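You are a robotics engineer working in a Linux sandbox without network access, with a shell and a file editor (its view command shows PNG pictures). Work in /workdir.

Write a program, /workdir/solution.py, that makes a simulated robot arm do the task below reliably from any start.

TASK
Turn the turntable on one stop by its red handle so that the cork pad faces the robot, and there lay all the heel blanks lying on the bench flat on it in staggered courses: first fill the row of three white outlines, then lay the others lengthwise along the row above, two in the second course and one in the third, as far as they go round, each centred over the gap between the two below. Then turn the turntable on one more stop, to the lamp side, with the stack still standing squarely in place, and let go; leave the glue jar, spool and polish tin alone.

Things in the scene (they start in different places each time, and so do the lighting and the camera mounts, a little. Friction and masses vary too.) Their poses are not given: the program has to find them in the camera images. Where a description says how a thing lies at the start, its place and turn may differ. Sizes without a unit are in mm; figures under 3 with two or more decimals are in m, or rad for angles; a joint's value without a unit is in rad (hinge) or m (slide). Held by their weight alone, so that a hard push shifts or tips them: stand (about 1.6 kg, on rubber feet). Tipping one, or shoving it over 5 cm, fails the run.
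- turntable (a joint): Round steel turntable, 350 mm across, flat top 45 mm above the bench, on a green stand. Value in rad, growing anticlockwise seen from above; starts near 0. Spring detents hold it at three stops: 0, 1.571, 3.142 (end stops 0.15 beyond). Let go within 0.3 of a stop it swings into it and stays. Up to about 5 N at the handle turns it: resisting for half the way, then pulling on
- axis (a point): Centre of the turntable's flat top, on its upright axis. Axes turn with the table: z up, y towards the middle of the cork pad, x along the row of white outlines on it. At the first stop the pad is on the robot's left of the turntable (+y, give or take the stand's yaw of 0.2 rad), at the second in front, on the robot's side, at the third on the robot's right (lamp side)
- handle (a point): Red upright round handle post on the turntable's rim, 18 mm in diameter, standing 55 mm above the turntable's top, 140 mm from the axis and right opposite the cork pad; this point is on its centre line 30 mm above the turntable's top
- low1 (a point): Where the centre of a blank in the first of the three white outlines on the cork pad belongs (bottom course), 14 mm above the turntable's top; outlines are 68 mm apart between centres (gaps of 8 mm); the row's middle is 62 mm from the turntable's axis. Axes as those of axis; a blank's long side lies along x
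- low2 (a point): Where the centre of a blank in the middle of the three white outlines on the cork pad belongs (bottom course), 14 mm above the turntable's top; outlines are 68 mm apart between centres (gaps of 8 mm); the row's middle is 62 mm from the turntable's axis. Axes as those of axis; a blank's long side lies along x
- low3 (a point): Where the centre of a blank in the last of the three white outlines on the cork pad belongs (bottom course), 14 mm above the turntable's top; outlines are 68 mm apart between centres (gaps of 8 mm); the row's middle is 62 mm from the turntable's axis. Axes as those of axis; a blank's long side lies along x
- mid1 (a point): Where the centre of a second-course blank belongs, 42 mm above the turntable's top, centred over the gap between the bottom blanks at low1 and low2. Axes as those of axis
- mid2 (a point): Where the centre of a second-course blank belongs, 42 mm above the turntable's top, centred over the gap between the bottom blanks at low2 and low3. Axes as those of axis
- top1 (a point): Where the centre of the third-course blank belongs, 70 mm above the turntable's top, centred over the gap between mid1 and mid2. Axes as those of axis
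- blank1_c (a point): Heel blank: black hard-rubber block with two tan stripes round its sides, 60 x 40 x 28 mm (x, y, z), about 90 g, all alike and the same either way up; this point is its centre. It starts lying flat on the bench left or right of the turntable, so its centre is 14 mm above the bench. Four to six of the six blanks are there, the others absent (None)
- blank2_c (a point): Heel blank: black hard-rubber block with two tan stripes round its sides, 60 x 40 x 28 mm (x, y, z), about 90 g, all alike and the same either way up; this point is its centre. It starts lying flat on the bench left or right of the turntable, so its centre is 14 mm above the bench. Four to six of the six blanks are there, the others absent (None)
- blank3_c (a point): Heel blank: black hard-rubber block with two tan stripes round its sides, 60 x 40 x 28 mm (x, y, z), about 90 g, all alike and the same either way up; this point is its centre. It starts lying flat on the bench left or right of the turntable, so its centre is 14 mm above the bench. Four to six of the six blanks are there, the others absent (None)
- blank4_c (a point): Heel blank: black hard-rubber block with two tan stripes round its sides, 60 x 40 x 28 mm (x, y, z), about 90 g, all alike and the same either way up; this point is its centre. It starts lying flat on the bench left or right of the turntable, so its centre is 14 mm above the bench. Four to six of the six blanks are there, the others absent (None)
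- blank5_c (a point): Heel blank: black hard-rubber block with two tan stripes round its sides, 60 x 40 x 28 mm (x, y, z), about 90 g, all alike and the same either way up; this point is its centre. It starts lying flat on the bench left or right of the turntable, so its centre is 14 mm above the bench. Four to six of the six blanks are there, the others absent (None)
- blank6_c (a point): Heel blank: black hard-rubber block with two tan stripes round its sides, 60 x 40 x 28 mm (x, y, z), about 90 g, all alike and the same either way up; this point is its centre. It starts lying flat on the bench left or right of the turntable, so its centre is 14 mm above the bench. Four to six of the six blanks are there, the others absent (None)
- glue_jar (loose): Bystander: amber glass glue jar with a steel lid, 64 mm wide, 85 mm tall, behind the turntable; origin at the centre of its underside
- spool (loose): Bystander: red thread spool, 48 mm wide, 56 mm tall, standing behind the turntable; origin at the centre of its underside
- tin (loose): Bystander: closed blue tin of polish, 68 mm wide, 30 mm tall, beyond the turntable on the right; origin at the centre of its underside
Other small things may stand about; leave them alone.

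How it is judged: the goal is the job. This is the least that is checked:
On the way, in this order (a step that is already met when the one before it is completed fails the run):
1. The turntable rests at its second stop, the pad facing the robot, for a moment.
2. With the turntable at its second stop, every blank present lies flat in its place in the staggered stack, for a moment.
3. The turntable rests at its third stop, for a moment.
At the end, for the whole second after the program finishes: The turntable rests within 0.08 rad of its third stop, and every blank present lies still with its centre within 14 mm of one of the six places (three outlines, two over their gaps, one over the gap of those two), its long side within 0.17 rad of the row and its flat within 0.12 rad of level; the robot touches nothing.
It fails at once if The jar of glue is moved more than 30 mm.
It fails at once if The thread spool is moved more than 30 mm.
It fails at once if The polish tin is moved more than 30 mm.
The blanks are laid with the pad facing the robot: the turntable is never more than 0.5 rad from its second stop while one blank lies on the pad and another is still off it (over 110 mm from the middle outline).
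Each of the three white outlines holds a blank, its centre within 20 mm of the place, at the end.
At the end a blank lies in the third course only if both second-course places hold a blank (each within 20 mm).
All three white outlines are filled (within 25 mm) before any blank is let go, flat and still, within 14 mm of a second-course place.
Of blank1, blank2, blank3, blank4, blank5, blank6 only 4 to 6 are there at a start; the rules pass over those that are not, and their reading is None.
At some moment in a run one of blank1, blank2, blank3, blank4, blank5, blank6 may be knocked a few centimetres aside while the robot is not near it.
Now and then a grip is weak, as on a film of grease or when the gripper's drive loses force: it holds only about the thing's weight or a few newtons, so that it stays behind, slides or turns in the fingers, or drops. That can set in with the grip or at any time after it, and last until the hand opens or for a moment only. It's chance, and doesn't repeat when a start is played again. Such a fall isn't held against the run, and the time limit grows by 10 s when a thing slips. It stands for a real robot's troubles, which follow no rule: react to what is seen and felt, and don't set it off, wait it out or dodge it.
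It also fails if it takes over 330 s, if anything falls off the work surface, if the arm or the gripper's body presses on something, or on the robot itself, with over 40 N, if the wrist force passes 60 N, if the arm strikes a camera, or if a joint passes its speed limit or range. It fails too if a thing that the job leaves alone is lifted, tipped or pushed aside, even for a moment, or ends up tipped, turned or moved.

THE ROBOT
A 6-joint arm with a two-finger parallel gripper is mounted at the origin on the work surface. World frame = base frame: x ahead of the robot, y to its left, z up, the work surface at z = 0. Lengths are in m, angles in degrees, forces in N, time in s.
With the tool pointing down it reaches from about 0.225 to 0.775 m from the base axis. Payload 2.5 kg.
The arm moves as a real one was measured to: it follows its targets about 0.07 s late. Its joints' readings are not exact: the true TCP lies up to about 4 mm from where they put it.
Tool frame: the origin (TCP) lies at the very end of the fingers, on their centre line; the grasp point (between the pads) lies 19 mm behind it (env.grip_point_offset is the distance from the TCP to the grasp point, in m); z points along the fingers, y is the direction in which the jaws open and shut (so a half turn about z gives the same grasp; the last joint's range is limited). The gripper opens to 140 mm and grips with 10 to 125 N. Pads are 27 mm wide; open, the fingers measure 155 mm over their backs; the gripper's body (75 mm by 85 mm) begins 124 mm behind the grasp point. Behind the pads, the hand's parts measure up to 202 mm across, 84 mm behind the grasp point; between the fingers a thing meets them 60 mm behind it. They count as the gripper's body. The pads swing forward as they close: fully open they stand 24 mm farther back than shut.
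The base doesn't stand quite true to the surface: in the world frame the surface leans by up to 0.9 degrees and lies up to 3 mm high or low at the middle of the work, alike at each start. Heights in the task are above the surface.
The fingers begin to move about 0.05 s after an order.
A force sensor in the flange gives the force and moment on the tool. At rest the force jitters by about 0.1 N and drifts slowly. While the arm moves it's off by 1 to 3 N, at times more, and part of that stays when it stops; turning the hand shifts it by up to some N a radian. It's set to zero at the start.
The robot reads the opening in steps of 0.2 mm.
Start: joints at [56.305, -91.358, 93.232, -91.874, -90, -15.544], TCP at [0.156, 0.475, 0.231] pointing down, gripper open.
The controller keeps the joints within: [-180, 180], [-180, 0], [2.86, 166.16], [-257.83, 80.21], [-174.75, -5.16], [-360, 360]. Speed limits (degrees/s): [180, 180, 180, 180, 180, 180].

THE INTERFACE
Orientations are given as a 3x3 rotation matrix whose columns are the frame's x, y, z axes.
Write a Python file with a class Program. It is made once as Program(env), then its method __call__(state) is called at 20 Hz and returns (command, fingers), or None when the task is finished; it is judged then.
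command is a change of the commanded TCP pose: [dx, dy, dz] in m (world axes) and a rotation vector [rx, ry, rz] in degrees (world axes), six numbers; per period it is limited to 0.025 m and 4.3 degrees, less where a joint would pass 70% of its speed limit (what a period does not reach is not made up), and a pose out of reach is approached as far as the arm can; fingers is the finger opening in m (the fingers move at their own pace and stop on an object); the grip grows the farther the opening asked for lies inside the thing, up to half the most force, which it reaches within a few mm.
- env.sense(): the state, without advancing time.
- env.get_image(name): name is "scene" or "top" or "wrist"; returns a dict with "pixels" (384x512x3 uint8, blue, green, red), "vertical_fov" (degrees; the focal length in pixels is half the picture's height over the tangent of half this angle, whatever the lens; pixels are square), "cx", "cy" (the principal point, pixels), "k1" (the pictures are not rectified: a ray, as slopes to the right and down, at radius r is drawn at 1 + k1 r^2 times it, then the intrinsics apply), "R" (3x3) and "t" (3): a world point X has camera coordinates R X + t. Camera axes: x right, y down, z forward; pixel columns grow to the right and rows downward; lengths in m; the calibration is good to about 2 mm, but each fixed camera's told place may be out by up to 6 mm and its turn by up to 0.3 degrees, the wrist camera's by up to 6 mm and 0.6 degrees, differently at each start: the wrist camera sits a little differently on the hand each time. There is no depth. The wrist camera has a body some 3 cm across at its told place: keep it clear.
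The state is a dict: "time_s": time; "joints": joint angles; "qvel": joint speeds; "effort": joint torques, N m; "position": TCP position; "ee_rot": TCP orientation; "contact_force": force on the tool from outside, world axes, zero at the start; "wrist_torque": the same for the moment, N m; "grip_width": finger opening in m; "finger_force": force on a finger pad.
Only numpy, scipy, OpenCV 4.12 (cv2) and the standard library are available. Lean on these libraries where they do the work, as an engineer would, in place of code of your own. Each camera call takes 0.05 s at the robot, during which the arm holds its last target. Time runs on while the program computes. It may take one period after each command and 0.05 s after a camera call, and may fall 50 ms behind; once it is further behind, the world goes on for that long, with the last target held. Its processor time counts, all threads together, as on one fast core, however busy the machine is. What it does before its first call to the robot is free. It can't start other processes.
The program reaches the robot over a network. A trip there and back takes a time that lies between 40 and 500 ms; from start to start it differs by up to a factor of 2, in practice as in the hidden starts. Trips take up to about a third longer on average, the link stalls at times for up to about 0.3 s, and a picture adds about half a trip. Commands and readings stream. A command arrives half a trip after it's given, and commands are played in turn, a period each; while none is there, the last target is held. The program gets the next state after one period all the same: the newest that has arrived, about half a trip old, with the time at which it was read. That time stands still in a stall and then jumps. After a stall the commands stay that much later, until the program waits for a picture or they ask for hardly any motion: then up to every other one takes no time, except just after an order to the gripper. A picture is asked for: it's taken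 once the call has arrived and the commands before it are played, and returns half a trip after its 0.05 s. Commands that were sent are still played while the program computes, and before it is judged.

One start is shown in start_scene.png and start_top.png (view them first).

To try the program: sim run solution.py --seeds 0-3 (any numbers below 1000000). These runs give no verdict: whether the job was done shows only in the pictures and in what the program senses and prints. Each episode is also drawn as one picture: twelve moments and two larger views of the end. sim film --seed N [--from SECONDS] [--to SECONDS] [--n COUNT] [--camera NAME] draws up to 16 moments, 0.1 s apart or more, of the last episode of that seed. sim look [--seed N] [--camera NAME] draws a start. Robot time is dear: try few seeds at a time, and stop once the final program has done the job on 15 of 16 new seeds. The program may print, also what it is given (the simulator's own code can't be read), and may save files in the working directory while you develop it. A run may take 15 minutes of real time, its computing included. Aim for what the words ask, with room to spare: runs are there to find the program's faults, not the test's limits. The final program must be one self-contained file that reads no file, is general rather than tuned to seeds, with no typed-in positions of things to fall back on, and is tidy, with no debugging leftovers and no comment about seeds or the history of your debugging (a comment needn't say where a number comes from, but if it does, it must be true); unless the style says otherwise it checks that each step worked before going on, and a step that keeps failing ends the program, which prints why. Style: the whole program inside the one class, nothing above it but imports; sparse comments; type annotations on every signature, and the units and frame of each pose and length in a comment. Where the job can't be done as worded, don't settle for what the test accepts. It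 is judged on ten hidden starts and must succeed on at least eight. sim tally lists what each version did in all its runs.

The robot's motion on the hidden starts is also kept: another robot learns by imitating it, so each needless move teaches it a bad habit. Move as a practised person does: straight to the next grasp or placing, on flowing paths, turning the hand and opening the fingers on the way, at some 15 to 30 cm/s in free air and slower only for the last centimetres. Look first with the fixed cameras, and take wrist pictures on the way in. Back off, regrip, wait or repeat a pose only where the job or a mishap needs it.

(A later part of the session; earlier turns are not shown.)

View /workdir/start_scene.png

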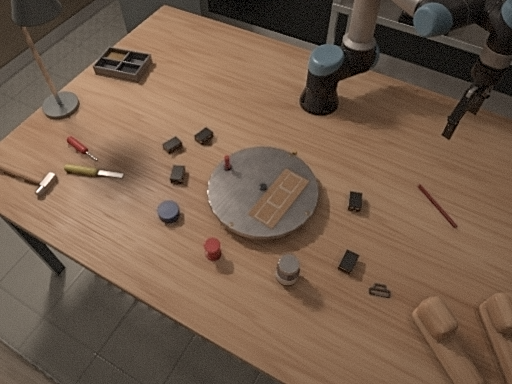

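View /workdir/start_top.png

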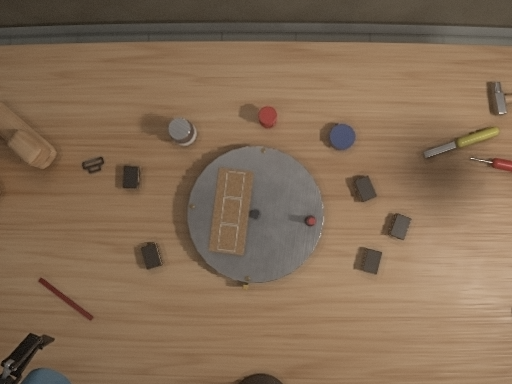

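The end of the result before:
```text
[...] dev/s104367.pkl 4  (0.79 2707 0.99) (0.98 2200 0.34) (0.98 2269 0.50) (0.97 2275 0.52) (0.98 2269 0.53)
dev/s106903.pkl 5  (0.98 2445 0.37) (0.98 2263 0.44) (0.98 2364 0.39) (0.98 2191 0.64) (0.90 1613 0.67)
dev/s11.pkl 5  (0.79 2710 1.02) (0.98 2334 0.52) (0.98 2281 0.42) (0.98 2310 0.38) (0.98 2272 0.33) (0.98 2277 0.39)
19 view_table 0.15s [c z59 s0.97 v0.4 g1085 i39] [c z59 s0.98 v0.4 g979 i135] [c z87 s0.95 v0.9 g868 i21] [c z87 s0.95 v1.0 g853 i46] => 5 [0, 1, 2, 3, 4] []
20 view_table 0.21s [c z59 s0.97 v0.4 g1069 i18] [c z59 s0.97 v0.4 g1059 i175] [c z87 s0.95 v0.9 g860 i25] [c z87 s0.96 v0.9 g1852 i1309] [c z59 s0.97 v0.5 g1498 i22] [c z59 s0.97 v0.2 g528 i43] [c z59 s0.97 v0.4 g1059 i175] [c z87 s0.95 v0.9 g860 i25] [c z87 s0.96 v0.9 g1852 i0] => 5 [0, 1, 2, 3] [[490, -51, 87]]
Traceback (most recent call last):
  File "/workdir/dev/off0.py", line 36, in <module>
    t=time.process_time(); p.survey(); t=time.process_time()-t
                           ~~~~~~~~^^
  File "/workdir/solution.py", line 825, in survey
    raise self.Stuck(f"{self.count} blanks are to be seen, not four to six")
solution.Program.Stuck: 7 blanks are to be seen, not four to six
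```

```bash
cd /workdir && cat > dev/mk.py <<'E'
from off0 import *
o=[]
for n in sys.argv[1:]:
    d=pickle.load(open('dev/s%s.pkl'%n,'rb')); p=Program(Env(d)); p.state=d['st']; p.posture=p.sensed_posture()
    try: p.survey()
    except Exception as e: print(e)
    v=p.look('top'); im=draw(p,v,d['top']['pixels'],1); p.blanks=[]; p.bystanders=[]; p.mark_blanks(v)
    g=lambda a:cv2.cvtColor(np.uint8(np.clip(a,0,1)*255),cv2.COLOR_GRAY2BGR)[70:360]
    o.append(np.hstack([im[70:360],g(v.marks)]))
cv2.imwrite('dev/a.png',np.vstack([np.hstack(o[i:i+2]) for i in range(0,len(o),2)]))
E
python dev/mk.py 1 100115 114769 80060
```

View /workdir/dev/a.png

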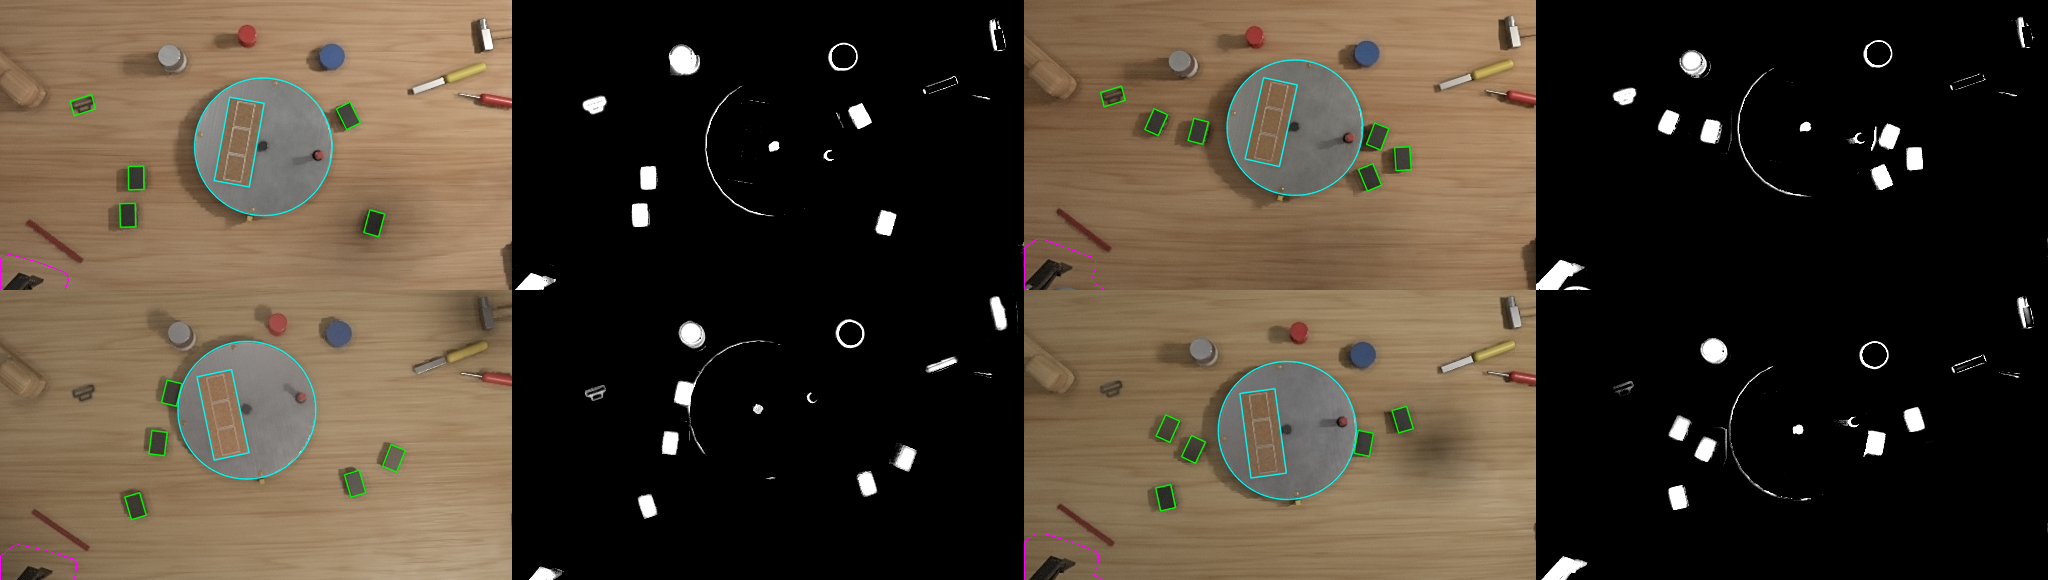

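```bash
cd /workdir && PYTHONPATH=dev python - <<'E'
from ed import edit
edit([
('''            likely, width, limits, softness = view.shade < 0.75, 11, (0.62, 0.95), 0.25
''','''            likely = view.shade < 0.75
            width, limits, softness = 11, (0.62, 0.95), 0.25
'''),
('''            likely, width, limits, softness = (view.shade < 0.95) & (view.colour < 0.85) & ~steel, 7, (1.25, 1.55), 0.35
''','''            smooth = cv2.morphologyEx(view.shade, cv2.MORPH_GRADIENT, np.ones((3, 3))) < 0.13
            likely = smooth & (view.shade < 0.95) & (np.abs(view.colour - 0.4) < 0.45) & ~steel
            width, limits, softness = 7, (1.25, 1.55), 0.35
'''),
])
E
python dev/off0.py | cut -d' ' -f1,3- | sed 's/\[.*\]//'; python dev/mk.py 1 100115 114769 80060 96132 173272
```

View /workdir/dev/a.png

```text
dev/s0.pkl 5  (0.97 2218 0.44) (0.98 2269 0.31) (0.97 2237 0.35) (0.98 2183 0.34) (0.96 2050 0.47) (0.72 202 0.47)
dev/s1.pkl 4  (0.80 2514 1.18) (0.97 2389 0.52) (0.98 2341 0.31) (0.98 2295 0.38) (0.98 2262 0.41) (0.61 -267 0.67)
dev/s10.pkl 5  (0.81 2691 1.12) (0.98 2274 0.39) (0.97 2220 0.56) (0.98 2052 0.43) (0.98 2206 0.46) (0.95 1900 0.45)
dev/s100115.pkl 5  (0.83 2274 1.10) (0.97 2415 0.48) (0.97 2379 0.52) (0.97 2336 0.45) (0.98 2282 0.47) (0.97 2256 0.55)
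dev/s104367.pkl 4  (0.79 2707 0.99) (0.98 2200 0.34) (0.98 2269 0.50) (0.97 2275 0.52) (0.98 2269 0.53)
dev/s106903.pkl 4  (0.98 2445 0.37) (0.98 2263 0.44) (0.98 2364 0.39) (0.98 2191 0.64)
dev/s11.pkl 5  (0.79 2710 1.02) (0.98 2334 0.52) (0.98 2281 0.42) (0.98 2310 0.38) (0.98 2272 0.33) (0.98 2277 0.39)
dev/s111311.pkl 6  (0.98 2491 0.42) (0.98 2324 0.41) (0.98 2305 0.59) (0.98 2296 0.41) (0.98 2276 0.50) (0.98 2272 0.51) (0.64 -130 0.64)
dev/s114769.pkl 5  (0.97 2401 0.45) (0.98 2042 0.79) (0.98 2042 0.69) (0.97 2018 0.47) (0.95 1835 0.43)
dev/s134147.pkl 5  (0.97 2280 0.51) (0.98 2300 0.36) (0.98 2292 0.35) (0.98 2231 0.34) (0.97 2197 0.45) (0.77 2581 0.93)
dev/s145885.pkl 4  (0.84 2392 1.08) (0.97 2108 0.35) (0.97 1921 0.61) (0.97 1904 0.70) (0.97 1974 0.46)
dev/s147767.pkl 5  (0.98 2444 0.72) (0.98 2324 0.54) (0.98 2326 0.40) (0.98 2266 0.49) (0.97 2230 0.38)
dev/s157009.pkl 5  (0.76 2801 1.06) (0.97 2390 0.68) (0.98 2302 0.58) (0.98 2304 0.56) (0.98 2206 0.39) (0.97 2173 0.39)
dev/s173272.pkl 4  (0.86 2059 1.00) (0.98 2069 0.54) (0.97 1920 0.56) (0.95 1701 0.62) (0.95 1698 0.66)
dev/s180183.pkl 6  (0.81 2703 1.00) (0.98 2213 0.42) (0.98 2159 0.57) (0.97 2135 0.55) (0.98 2195 0.43) (0.98 2171 0.41) (0.97 2063 0.41)
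dev/s19281.pkl 5  (0.81 2032 1.11) (0.97 2220 0.47) (0.97 2152 0.44) (0.97 2137 0.40) (0.97 2201 0.35) (0.97 2062 0.41)
dev/s194199.pkl 6  (0.98 2393 0.33) (0.97 2227 0.25) (0.97 2274 0.31) (0.98 2374 0.34) (0.98 2299 0.53) (0.97 2230 0.28)
dev/s199623.pkl 4  (0.90 2584 0.41) (0.98 2280 0.40) (0.97 2174 0.39) (0.98 2354 0.53) (0.93 125 0.41)
dev/s2.pkl 5  (0.97 2356 0.34) (0.96 2372 0.36) (0.97 2383 0.44) (0.98 2249 0.37) (0.98 2225 0.37)
dev/s240418.pkl 5  (0.95 2653 0.50) (0.98 2240 0.43) (0.97 2270 0.41) (0.98 2291 0.48) (0.97 2247 0.44) (0.61 -269 0.61)
dev/s3.pkl 5  (0.80 2766 0.93) (0.98 2387 0.37) (0.98 2329 0.34) (0.98 2334 0.33) (0.98 2263 0.38) (0.97 2326 0.34)
dev/s334955.pkl 5  (0.81 2623 1.09) (0.98 2496 0.43) (0.98 2384 0.42) (0.97 2400 0.51) (0.98 2397 0.47) (0.98 2266 0.44) (0.63 -249 0.64)
dev/s33796.pkl 5  (0.98 2370 0.45) (0.97 2259 0.60) (0.98 2319 0.57) (0.97 2190 0.31) (0.98 2142 0.35)
dev/s4.pkl 6  (0.97 2284 0.40) (0.97 2244 0.48) (0.98 2330 0.37) (0.98 2269 0.39) (0.98 2229 0.39) (0.97 2228 0.50)
dev/s415450.pkl 4  (0.76 2836 0.96) (0.98 2353 0.34) (0.98 2264 0.33) (0.97 2367 0.48) (0.98 2279 0.51) (0.61 -187 0.60)
dev/s5.pkl 4  (0.77 2736 0.78) (0.97 2337 0.49) (0.97 2307 0.57) (0.98 2305 0.39) (0.97 2231 0.46) (0.64 -92 0.62)
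dev/s52247.pkl 6  (0.80 2704 0.98) (0.98 2208 0.60) (0.98 2205 0.53) (0.98 2091 0.39) (0.97 2056 0.66) (0.97 2016 0.41) (0.97 2032 0.43)
dev/s6.pkl 5  (0.98 2173 0.40) (0.98 2203 0.34) (0.97 2049 0.49) (0.96 1854 0.51) (0.95 1753 0.62)
dev/s7.pkl 5  (0.79 2752 1.07) (0.91 2759 0.38) (0.96 2575 0.47) (0.97 2316 0.61) (0.98 2351 0.37) (0.97 2267 0.48) (0.61 -235 0.66) (0.95 19 0.39)
dev/s75499.pkl 5  (0.78 2828 0.93) (0.98 2258 0.33) (0.97 2389 0.50) (0.98 2277 0.42) (0.98 2280 0.57) (0.98 2277 0.57)
dev/s8.pkl 5  (0.97 2518 0.39) (0.98 2368 0.31) (0.98 2296 0.34) (0.98 2273 0.42) (0.97 2198 0.54)
dev/s80060.pkl 5  (0.82 2675 1.06) (0.95 2557 0.50) (0.98 2374 0.49) (0.98 2227 0.37) (0.98 2111 0.50) (0.98 1983 0.57)
dev/s83764.pkl 4  (0.81 2606 0.94) (0.97 2157 0.34) (0.97 2232 0.38) (0.98 2235 0.30) (0.97 2040 0.51)
dev/s9.pkl 5  (0.80 2597 1.07) (0.97 2361 0.51) (0.97 2186 0.40) (0.97 2151 0.42) (0.98 2220 0.62) (0.97 2143 0.42)
dev/s96132.pkl 4  (0.98 2159 0.60) (0.96 2034 0.44) (0.98 2085 0.52) (0.95 1717 0.48)
dev/s98794.pkl 5  (0.81 2575 1.14) (0.98 2335 0.37) (0.97 2247 0.37) (0.97 2218 0.71) (0.98 2275 0.42) (0.98 2325 0.65)
```

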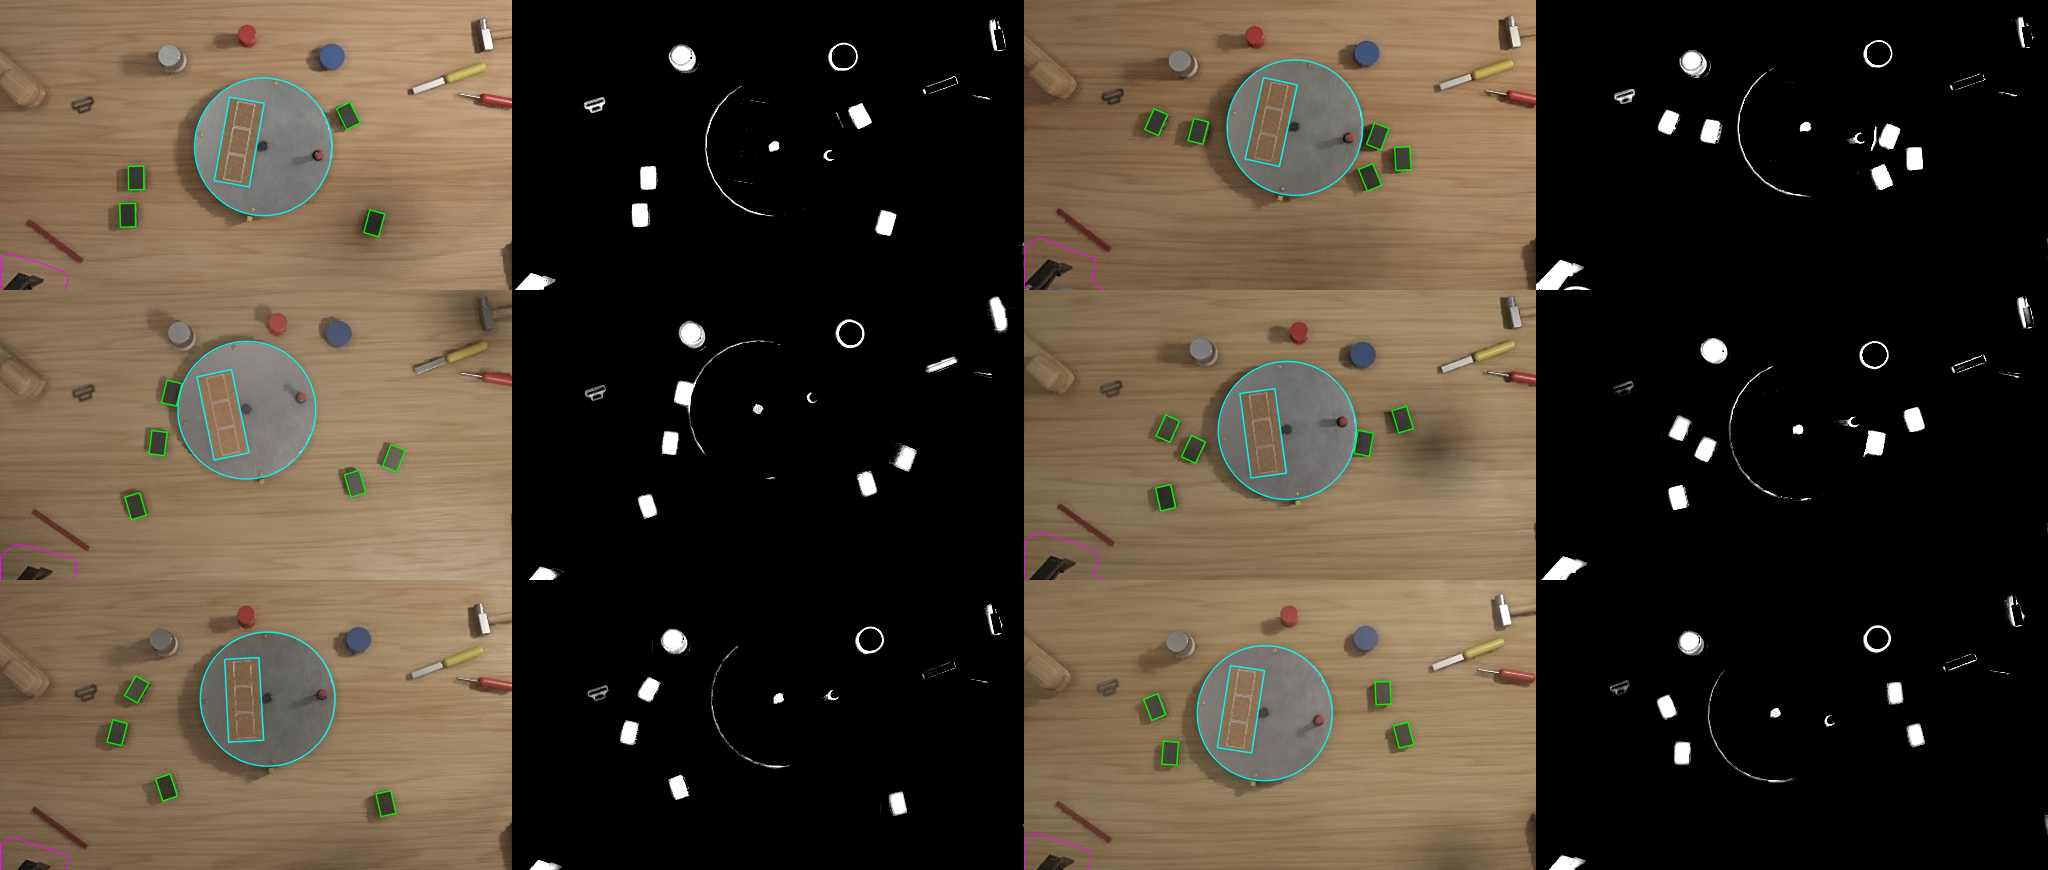

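```bash
cd /workdir && PYTHONPATH=dev python - <<'E'
from ed import edit
edit([
(("                # The jar's grey lid is lighter than a blank and not of its shape.\n","                    self.blanks.append(self.Blank(fit.pose))\n        self.count"),
'''                # A blank is plain; the jar's grey lid is lighter and not of its shape.
                face, round_it = (self.silhouettes(view, [self.top(fit.pose)], grow) for grow in (0.0, 0.03))
                shade = view.light[ndimage.binary_erosion(face, iterations=3)] / np.percentile(view.light[round_it], 80)
                if fit.gain > 1000e-6 and fit.score > max(0.7, 0.5 + 0.5 * np.median(shade)) and shade.std() < 0.08:
'''),
])
s=open('dev/off0.py').read()
i=s.index("        if 'passes' not in k"); j=s.index("        return r\n",i)
s=s[:i]+'''        if 'passes' not in k:
            from scipy import ndimage
            v=vs[0]; face,rr=(p.silhouettes(v,[p.top(r.pose)],g) for g in(0,.03)); sh=v.light[ndimage.binary_erosion(face,iterations=3)]/np.percentile(v.light[rr],80)
            F.append((r.score,r.gain*1e6,np.median(sh),sh.std()))
'''+s[j:]
s=s.replace("'(%.2f %d %.2f)'","'(%.2f %d %.2f %.2f)'").replace("t=time.process_time(); p.survey(); t=time.process_time()-t","t=0\n    try: p.survey()\n    except Exception as e: print(e)")
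open('dev/off0.py','w').write(s)
E
mkdir -p dev/old; ls dev/s[0-9]*.pkl > dev/old/list; sim run dev/cap.py --seeds 124-147 | tail -1; python dev/off0.py | cut -d' ' -f1,3- | sed 's/\[.*\]//'
python - <<'E'
import sys; sys.path.insert(0,'/workdir/dev')
from off0 import *
o=[]; old=open('dev/old/list').read().split()
for f in sorted(set(glob.glob('dev/s[0-9][0-9][0-9]*.pkl'))-set(old)):
    d=pickle.load(open(f,'rb')); p=Program(Env(d)); p.state=d['st']; p.posture=p.sensed_posture()
    try: p.survey()
    except Exception as e: print(e)
    v=p.look('top')
    im=draw(p,v,d['top']['pixels'],1)[90:360,40:472].copy(); cv2.putText(im,f[5:-4]+' n=%d'%p.count,(5,15),0,.5,(0,255,255),1); o.append(im)
while len(o)%4: o.append(o[0]*0)
cv2.imwrite('dev/a.png',np.vstack([np.hstack(o[i:i+4]) for i in range(0,len(o),4)]))
E
```

View /workdir/dev/a.png

```text
24 run
dev/s0.pkl 5  (0.97 2218 0.38 0.02) (0.98 2269 0.33 0.03) (0.97 2237 0.35 0.02) (0.98 2183 0.40 0.02) (0.96 2050 0.43 0.02) (0.72 202 0.59 0.14)
dev/s1.pkl 4  (0.80 2514 1.04 0.10) (0.97 2389 0.46 0.02) (0.98 2341 0.36 0.03) (0.98 2295 0.40 0.02) (0.98 2262 0.46 0.02) (0.61 -267 0.65 0.16)
dev/s10.pkl 5  (0.81 2691 1.04 0.04) (0.98 2274 0.44 0.03) (0.97 2220 0.51 0.02) (0.98 2052 0.44 0.02) (0.98 2206 0.47 0.03) (0.95 1900 0.49 0.02)
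dev/s100115.pkl 5  (0.83 2274 1.01 0.07) (0.97 2415 0.54 0.03) (0.97 2379 0.48 0.02) (0.97 2336 0.42 0.02) (0.98 2282 0.50 0.02) (0.97 2256 0.46 0.02)
dev/s104367.pkl 4  (0.79 2707 1.00 0.04) (0.98 2200 0.34 0.02) (0.98 2269 0.46 0.02) (0.97 2275 0.49 0.02) (0.98 2269 0.50 0.02)
dev/s106903.pkl 4  (0.98 2445 0.42 0.03) (0.98 2263 0.44 0.02) (0.98 2364 0.38 0.03) (0.98 2191 0.55 0.02)
dev/s11.pkl 5  (0.79 2710 1.01 0.03) (0.98 2334 0.46 0.02) (0.98 2281 0.35 0.02) (0.98 2310 0.42 0.02) (0.98 2272 0.33 0.02) (0.98 2277 0.40 0.02)
dev/s110370.pkl 4  (0.98 2337 0.45 0.02) (0.97 2205 0.45 0.02) (0.98 2253 0.40 0.02) (0.98 2122 0.48 0.02) (0.78 2679 0.81 0.06)
dev/s11069.pkl 5  (0.85 2370 1.01 0.02) (0.97 2504 0.48 0.02) (0.98 2301 0.35 0.03) (0.98 2429 0.40 0.03) (0.97 2368 0.48 0.02) (0.95 1731 0.52 0.03) (0.89 -152 0.48 0.05)
dev/s111311.pkl 6  (0.98 2491 0.43 0.02) (0.98 2324 0.41 0.02) (0.98 2305 0.53 0.02) (0.98 2296 0.44 0.02) (0.98 2276 0.45 0.02) (0.98 2272 0.45 0.02) (0.64 -130 0.63 0.16)
dev/s113504.pkl 4  (0.85 2578 0.96 0.04) (0.98 2287 0.46 0.02) (0.98 2199 0.37 0.02) (0.96 1849 0.48 0.02) (0.97 1847 0.58 0.02)
dev/s114769.pkl 5  (0.97 2401 0.48 0.03) (0.98 2042 0.70 0.01) (0.98 2042 0.63 0.02) (0.97 2018 0.47 0.02) (0.95 1835 0.45 0.02)
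dev/s120609.pkl 4  (0.82 2208 1.01 0.06) (0.98 2353 0.33 0.03) (0.98 2275 0.37 0.02) (0.97 2157 0.48 0.02) (0.98 2201 0.41 0.02)
dev/s121092.pkl 4  (0.87 2478 1.04 0.06) (0.98 2260 0.44 0.02) (0.98 2019 0.60 0.02) (0.97 1928 0.50 0.02) (0.96 1764 0.57 0.01)
dev/s121680.pkl 4  (0.85 2600 1.05 0.02) (0.98 2327 0.44 0.02) (0.98 2246 0.35 0.02) (0.98 2192 0.40 0.02) (0.97 2203 0.36 0.02)
dev/s122049.pkl 4  (0.98 2446 0.45 0.02) (0.98 2321 0.45 0.02) (0.98 2276 0.55 0.02) (0.98 2296 0.51 0.02)
dev/s130320.pkl 4  (0.98 2352 0.52 0.02) (0.98 2308 0.45 0.02) (0.98 2207 0.38 0.03) (0.98 2296 0.37 0.02)
dev/s134147.pkl 5  (0.97 2280 0.42 0.01) (0.98 2300 0.35 0.02) (0.98 2292 0.36 0.02) (0.98 2231 0.36 0.02) (0.97 2197 0.41 0.02) (0.77 2581 0.97 0.09)
dev/s145885.pkl 4  (0.84 2392 1.04 0.04) (0.97 2108 0.38 0.03) (0.97 1921 0.64 0.02) (0.97 1904 0.59 0.02) (0.97 1974 0.46 0.02)
dev/s147767.pkl 5  (0.98 2444 0.58 0.04) (0.98 2324 0.48 0.02) (0.98 2326 0.39 0.02) (0.98 2266 0.47 0.02) (0.97 2230 0.39 0.02)
dev/s150072.pkl 6  (0.83 2538 1.01 0.02) (0.97 2101 0.42 0.02) (0.97 2014 0.63 0.02) (0.97 1992 0.44 0.02) (0.96 1927 0.58 0.02) (0.96 1901 0.48 0.02) (0.96 1855 0.55 0.02)
dev/s154488.pkl 4  (0.98 2312 0.39 0.02) (0.98 2326 0.41 0.03) (0.97 2266 0.52 0.01) (0.97 2125 0.49 0.03)
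dev/s157009.pkl 5  (0.76 2801 1.02 0.03) (0.97 2390 0.68 0.02) (0.98 2302 0.53 0.02) (0.98 2304 0.49 0.02) (0.98 2206 0.39 0.02) (0.97 2173 0.41 0.02)
dev/s164739.pkl 4  (0.84 2570 0.94 0.02) (0.98 2137 0.45 0.02) (0.97 2073 0.42 0.02) (0.97 2130 0.38 0.02) (0.96 1925 0.43 0.03)
dev/s173272.pkl 4  (0.86 2059 0.97 0.04) (0.98 2069 0.56 0.02) (0.97 1920 0.60 0.02) (0.95 1701 0.55 0.02) (0.95 1698 0.60 0.02)
dev/s179158.pkl 4  (0.78 2770 0.96 0.03) (0.98 2190 0.54 0.02) (0.98 2106 0.39 0.02) (0.97 2010 0.39 0.02) (0.98 2115 0.38 0.02)
dev/s180183.pkl 6  (0.81 2703 0.96 0.02) (0.98 2213 0.42 0.02) (0.98 2159 0.48 0.01) (0.97 2135 0.50 0.02) (0.98 2195 0.47 0.02) (0.98 2171 0.45 0.03) (0.97 2063 0.43 0.02)
dev/s19281.pkl 5  (0.81 2032 1.06 0.09) (0.97 2220 0.39 0.01) (0.97 2152 0.38 0.02) (0.97 2137 0.43 0.02) (0.97 2201 0.35 0.02) (0.97 2062 0.38 0.02)
dev/s194199.pkl 6  (0.98 2393 0.30 0.03) (0.97 2227 0.26 0.03) (0.97 2274 0.32 0.03) (0.98 2374 0.32 0.03) (0.98 2299 0.48 0.03) (0.97 2230 0.29 0.03)
dev/s199623.pkl 4  (0.90 2584 0.41 0.02) (0.98 2280 0.36 0.02) (0.97 2174 0.39 0.02) (0.98 2354 0.45 0.02) (0.93 125 0.40 0.03)
dev/s2.pkl 5  (0.97 2356 0.36 0.02) (0.96 2372 0.38 0.02) (0.97 2383 0.39 0.02) (0.98 2249 0.39 0.02) (0.98 2225 0.37 0.02)
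dev/s216592.pkl 5  (0.81 2566 1.03 0.04) (0.98 2347 0.61 0.02) (0.98 2324 0.53 0.02) (0.98 2299 0.42 0.02) (0.97 2200 0.44 0.02) (0.98 2278 0.39 0.02) (0.61 -190 0.64 0.16)
dev/s225579.pkl 5  (0.80 2726 0.99 0.02) (0.98 2333 0.37 0.02) (0.98 2323 0.43 0.02) (0.98 2265 0.55 0.02) (0.97 2266 0.51 0.02) (0.98 2258 0.40 0.02) (0.63 -129 0.63 0.16)
dev/s236473.pkl 4  (0.97 2329 0.41 0.02) (0.98 2248 0.40 0.03) (0.98 2344 0.33 0.03) (0.97 2114 0.52 0.02)
dev/s240418.pkl 5  (0.95 2653 0.54 0.02) (0.98 2240 0.45 0.04) (0.97 2270 0.36 0.02) (0.98 2291 0.43 0.02) (0.97 2247 0.40 0.02) (0.61 -269 0.59 0.15)
dev/s253001.pkl 6  (0.84 2544 0.99 0.04) (0.98 2221 0.46 0.02) (0.98 2171 0.40 0.02) (0.98 2131 0.53 0.02) (0.97 2073 0.43 0.02) (0.98 2243 0.56 0.02) (0.98 2094 0.50 0.02)
dev/s257322.pkl 6  (0.87 2292 1.02 0.07) (0.97 2187 0.37 0.02) (0.97 2150 0.36 0.02) (0.96 1939 0.53 0.02) (0.96 2015 0.42 0.02) (0.96 1818 0.39 0.02) (0.95 1709 0.43 0.02)
dev/s258672.pkl 5  (0.86 2570 1.04 0.05) (0.98 2354 0.38 0.02) (0.98 2379 0.33 0.03) (0.97 2269 0.49 0.02) (0.98 2319 0.35 0.03) (0.98 2258 0.41 0.02) (0.61 -261 0.60 0.15)
dev/s276753.pkl 4  (0.85 2398 0.97 0.03) (0.97 2284 0.34 0.02) (0.97 2074 0.61 0.02) (0.97 2102 0.39 0.02) (0.97 2043 0.48 0.02)
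dev/s3.pkl 5  (0.80 2766 0.97 0.03) (0.98 2387 0.41 0.02) (0.98 2329 0.35 0.02) (0.98 2334 0.44 0.04) (0.98 2263 0.37 0.04) (0.97 2326 0.35 0.02)
dev/s31035.pkl 4  (0.77 2475 1.03 0.07) (0.98 2359 0.50 0.02) (0.98 2376 0.47 0.02) (0.97 2298 0.57 0.02) (0.97 2231 0.43 0.02) (0.68 86 0.62 0.16) (0.71 1318 0.99 0.24)
dev/s334955.pkl 5  (0.81 2623 1.01 0.02) (0.98 2496 0.47 0.02) (0.98 2384 0.43 0.02) (0.97 2400 0.46 0.02) (0.98 2397 0.49 0.02) (0.98 2266 0.48 0.02) (0.63 -249 0.67 0.13)
dev/s33796.pkl 5  (0.98 2370 0.42 0.02) (0.97 2259 0.53 0.02) (0.98 2319 0.52 0.02) (0.97 2190 0.33 0.02) (0.98 2142 0.37 0.02)
dev/s4.pkl 6  (0.97 2284 0.44 0.02) (0.97 2244 0.45 0.02) (0.98 2330 0.43 0.04) (0.98 2269 0.41 0.02) (0.98 2229 0.43 0.02) (0.97 2228 0.45 0.02)
dev/s415450.pkl 4  (0.76 2836 1.00 0.04) (0.98 2353 0.35 0.02) (0.98 2264 0.36 0.02) (0.97 2367 0.43 0.02) (0.98 2279 0.46 0.02) (0.61 -187 0.58 0.18)
dev/s5.pkl 4  (0.77 2736 0.83 0.05) (0.97 2337 0.44 0.02) (0.97 2307 0.48 0.02) (0.98 2305 0.40 0.02) (0.97 2231 0.43 0.02) (0.64 -92 0.58 0.15)
dev/s52247.pkl 6  (0.80 2704 0.99 0.05) (0.98 2208 0.53 0.02) (0.98 2205 0.47 0.02) (0.98 2091 0.40 0.02) (0.97 2056 0.59 0.02) (0.97 2016 0.42 0.02) (0.97 2032 0.45 0.02)
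dev/s5429.pkl 5  (0.98 2378 0.39 0.03) (0.98 2314 0.48 0.02) (0.98 2346 0.59 0.02) (0.98 2389 0.49 0.02) (0.98 2302 0.42 0.03) (0.76 721 1.08 0.17)
dev/s6.pkl 5  (0.98 2173 0.40 0.03) (0.98 2203 0.35 0.03) (0.97 2049 0.53 0.02) (0.96 1854 0.44 0.02) (0.95 1753 0.53 0.02)
dev/s6411.pkl 4  (0.76 2745 0.88 0.09) (0.97 2216 0.44 0.01) (0.98 2261 0.36 0.02) (0.98 2278 0.36 0.02) (0.97 2160 0.35 0.03) (0.76 2664 0.89 0.14)
dev/s7.pkl 5  (0.79 2752 1.03 0.06) (0.91 2759 0.42 0.08) (0.96 2575 0.50 0.02) (0.97 2316 0.52 0.02) (0.98 2351 0.40 0.02) (0.97 2267 0.42 0.02) (0.61 -235 0.61 0.17) (0.95 19 0.42 0.08)
dev/s75499.pkl 5  (0.78 2828 0.94 0.05) (0.98 2258 0.33 0.02) (0.97 2389 0.46 0.02) (0.98 2277 0.43 0.02) (0.98 2280 0.51 0.02) (0.98 2277 0.52 0.02)
dev/s8.pkl 5  (0.97 2518 0.43 0.02) (0.98 2368 0.33 0.03) (0.98 2296 0.35 0.02) (0.98 2273 0.44 0.02) (0.97 2198 0.47 0.02)
dev/s80060.pkl 5  (0.82 2675 1.01 0.03) (0.95 2557 0.47 0.02) (0.98 2374 0.50 0.02) (0.98 2227 0.36 0.02) (0.98 2111 0.52 0.05) (0.98 1983 0.60 0.03)
dev/s83764.pkl 4  (0.81 2606 0.85 0.02) (0.97 2157 0.34 0.03) (0.97 2232 0.34 0.03) (0.98 2235 0.29 0.03) (0.97 2040 0.43 0.02)
dev/s9.pkl 5  (0.80 2597 1.01 0.05) (0.97 2361 0.46 0.01) (0.97 2186 0.40 0.02) (0.97 2151 0.44 0.02) (0.98 2220 0.51 0.01) (0.97 2143 0.40 0.02)
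dev/s95037.pkl 4  (0.77 2403 1.02 0.09) (0.98 2153 0.47 0.02) (0.97 2064 0.51 0.03) (0.97 2013 0.52 0.02) (0.97 2087 0.48 0.02) (0.82 2396 1.02 0.14)
dev/s95935.pkl 5  (0.98 2340 0.51 0.02) (0.98 2322 0.38 0.02) (0.98 2324 0.45 0.02) (0.97 2238 0.42 0.03) (0.98 2313 0.34 0.02)
dev/s96132.pkl 4  (0.98 2159 0.64 0.02) (0.96 2034 0.43 0.02) (0.98 2085 0.57 0.03) (0.95 1717 0.43 0.02)
dev/s98794.pkl 5  (0.81 2575 1.02 0.06) (0.98 2335 0.37 0.02) (0.97 2247 0.39 0.03) (0.97 2218 0.58 0.02) (0.98 2275 0.40 0.03) (0.98 2325 0.55 0.02)
```

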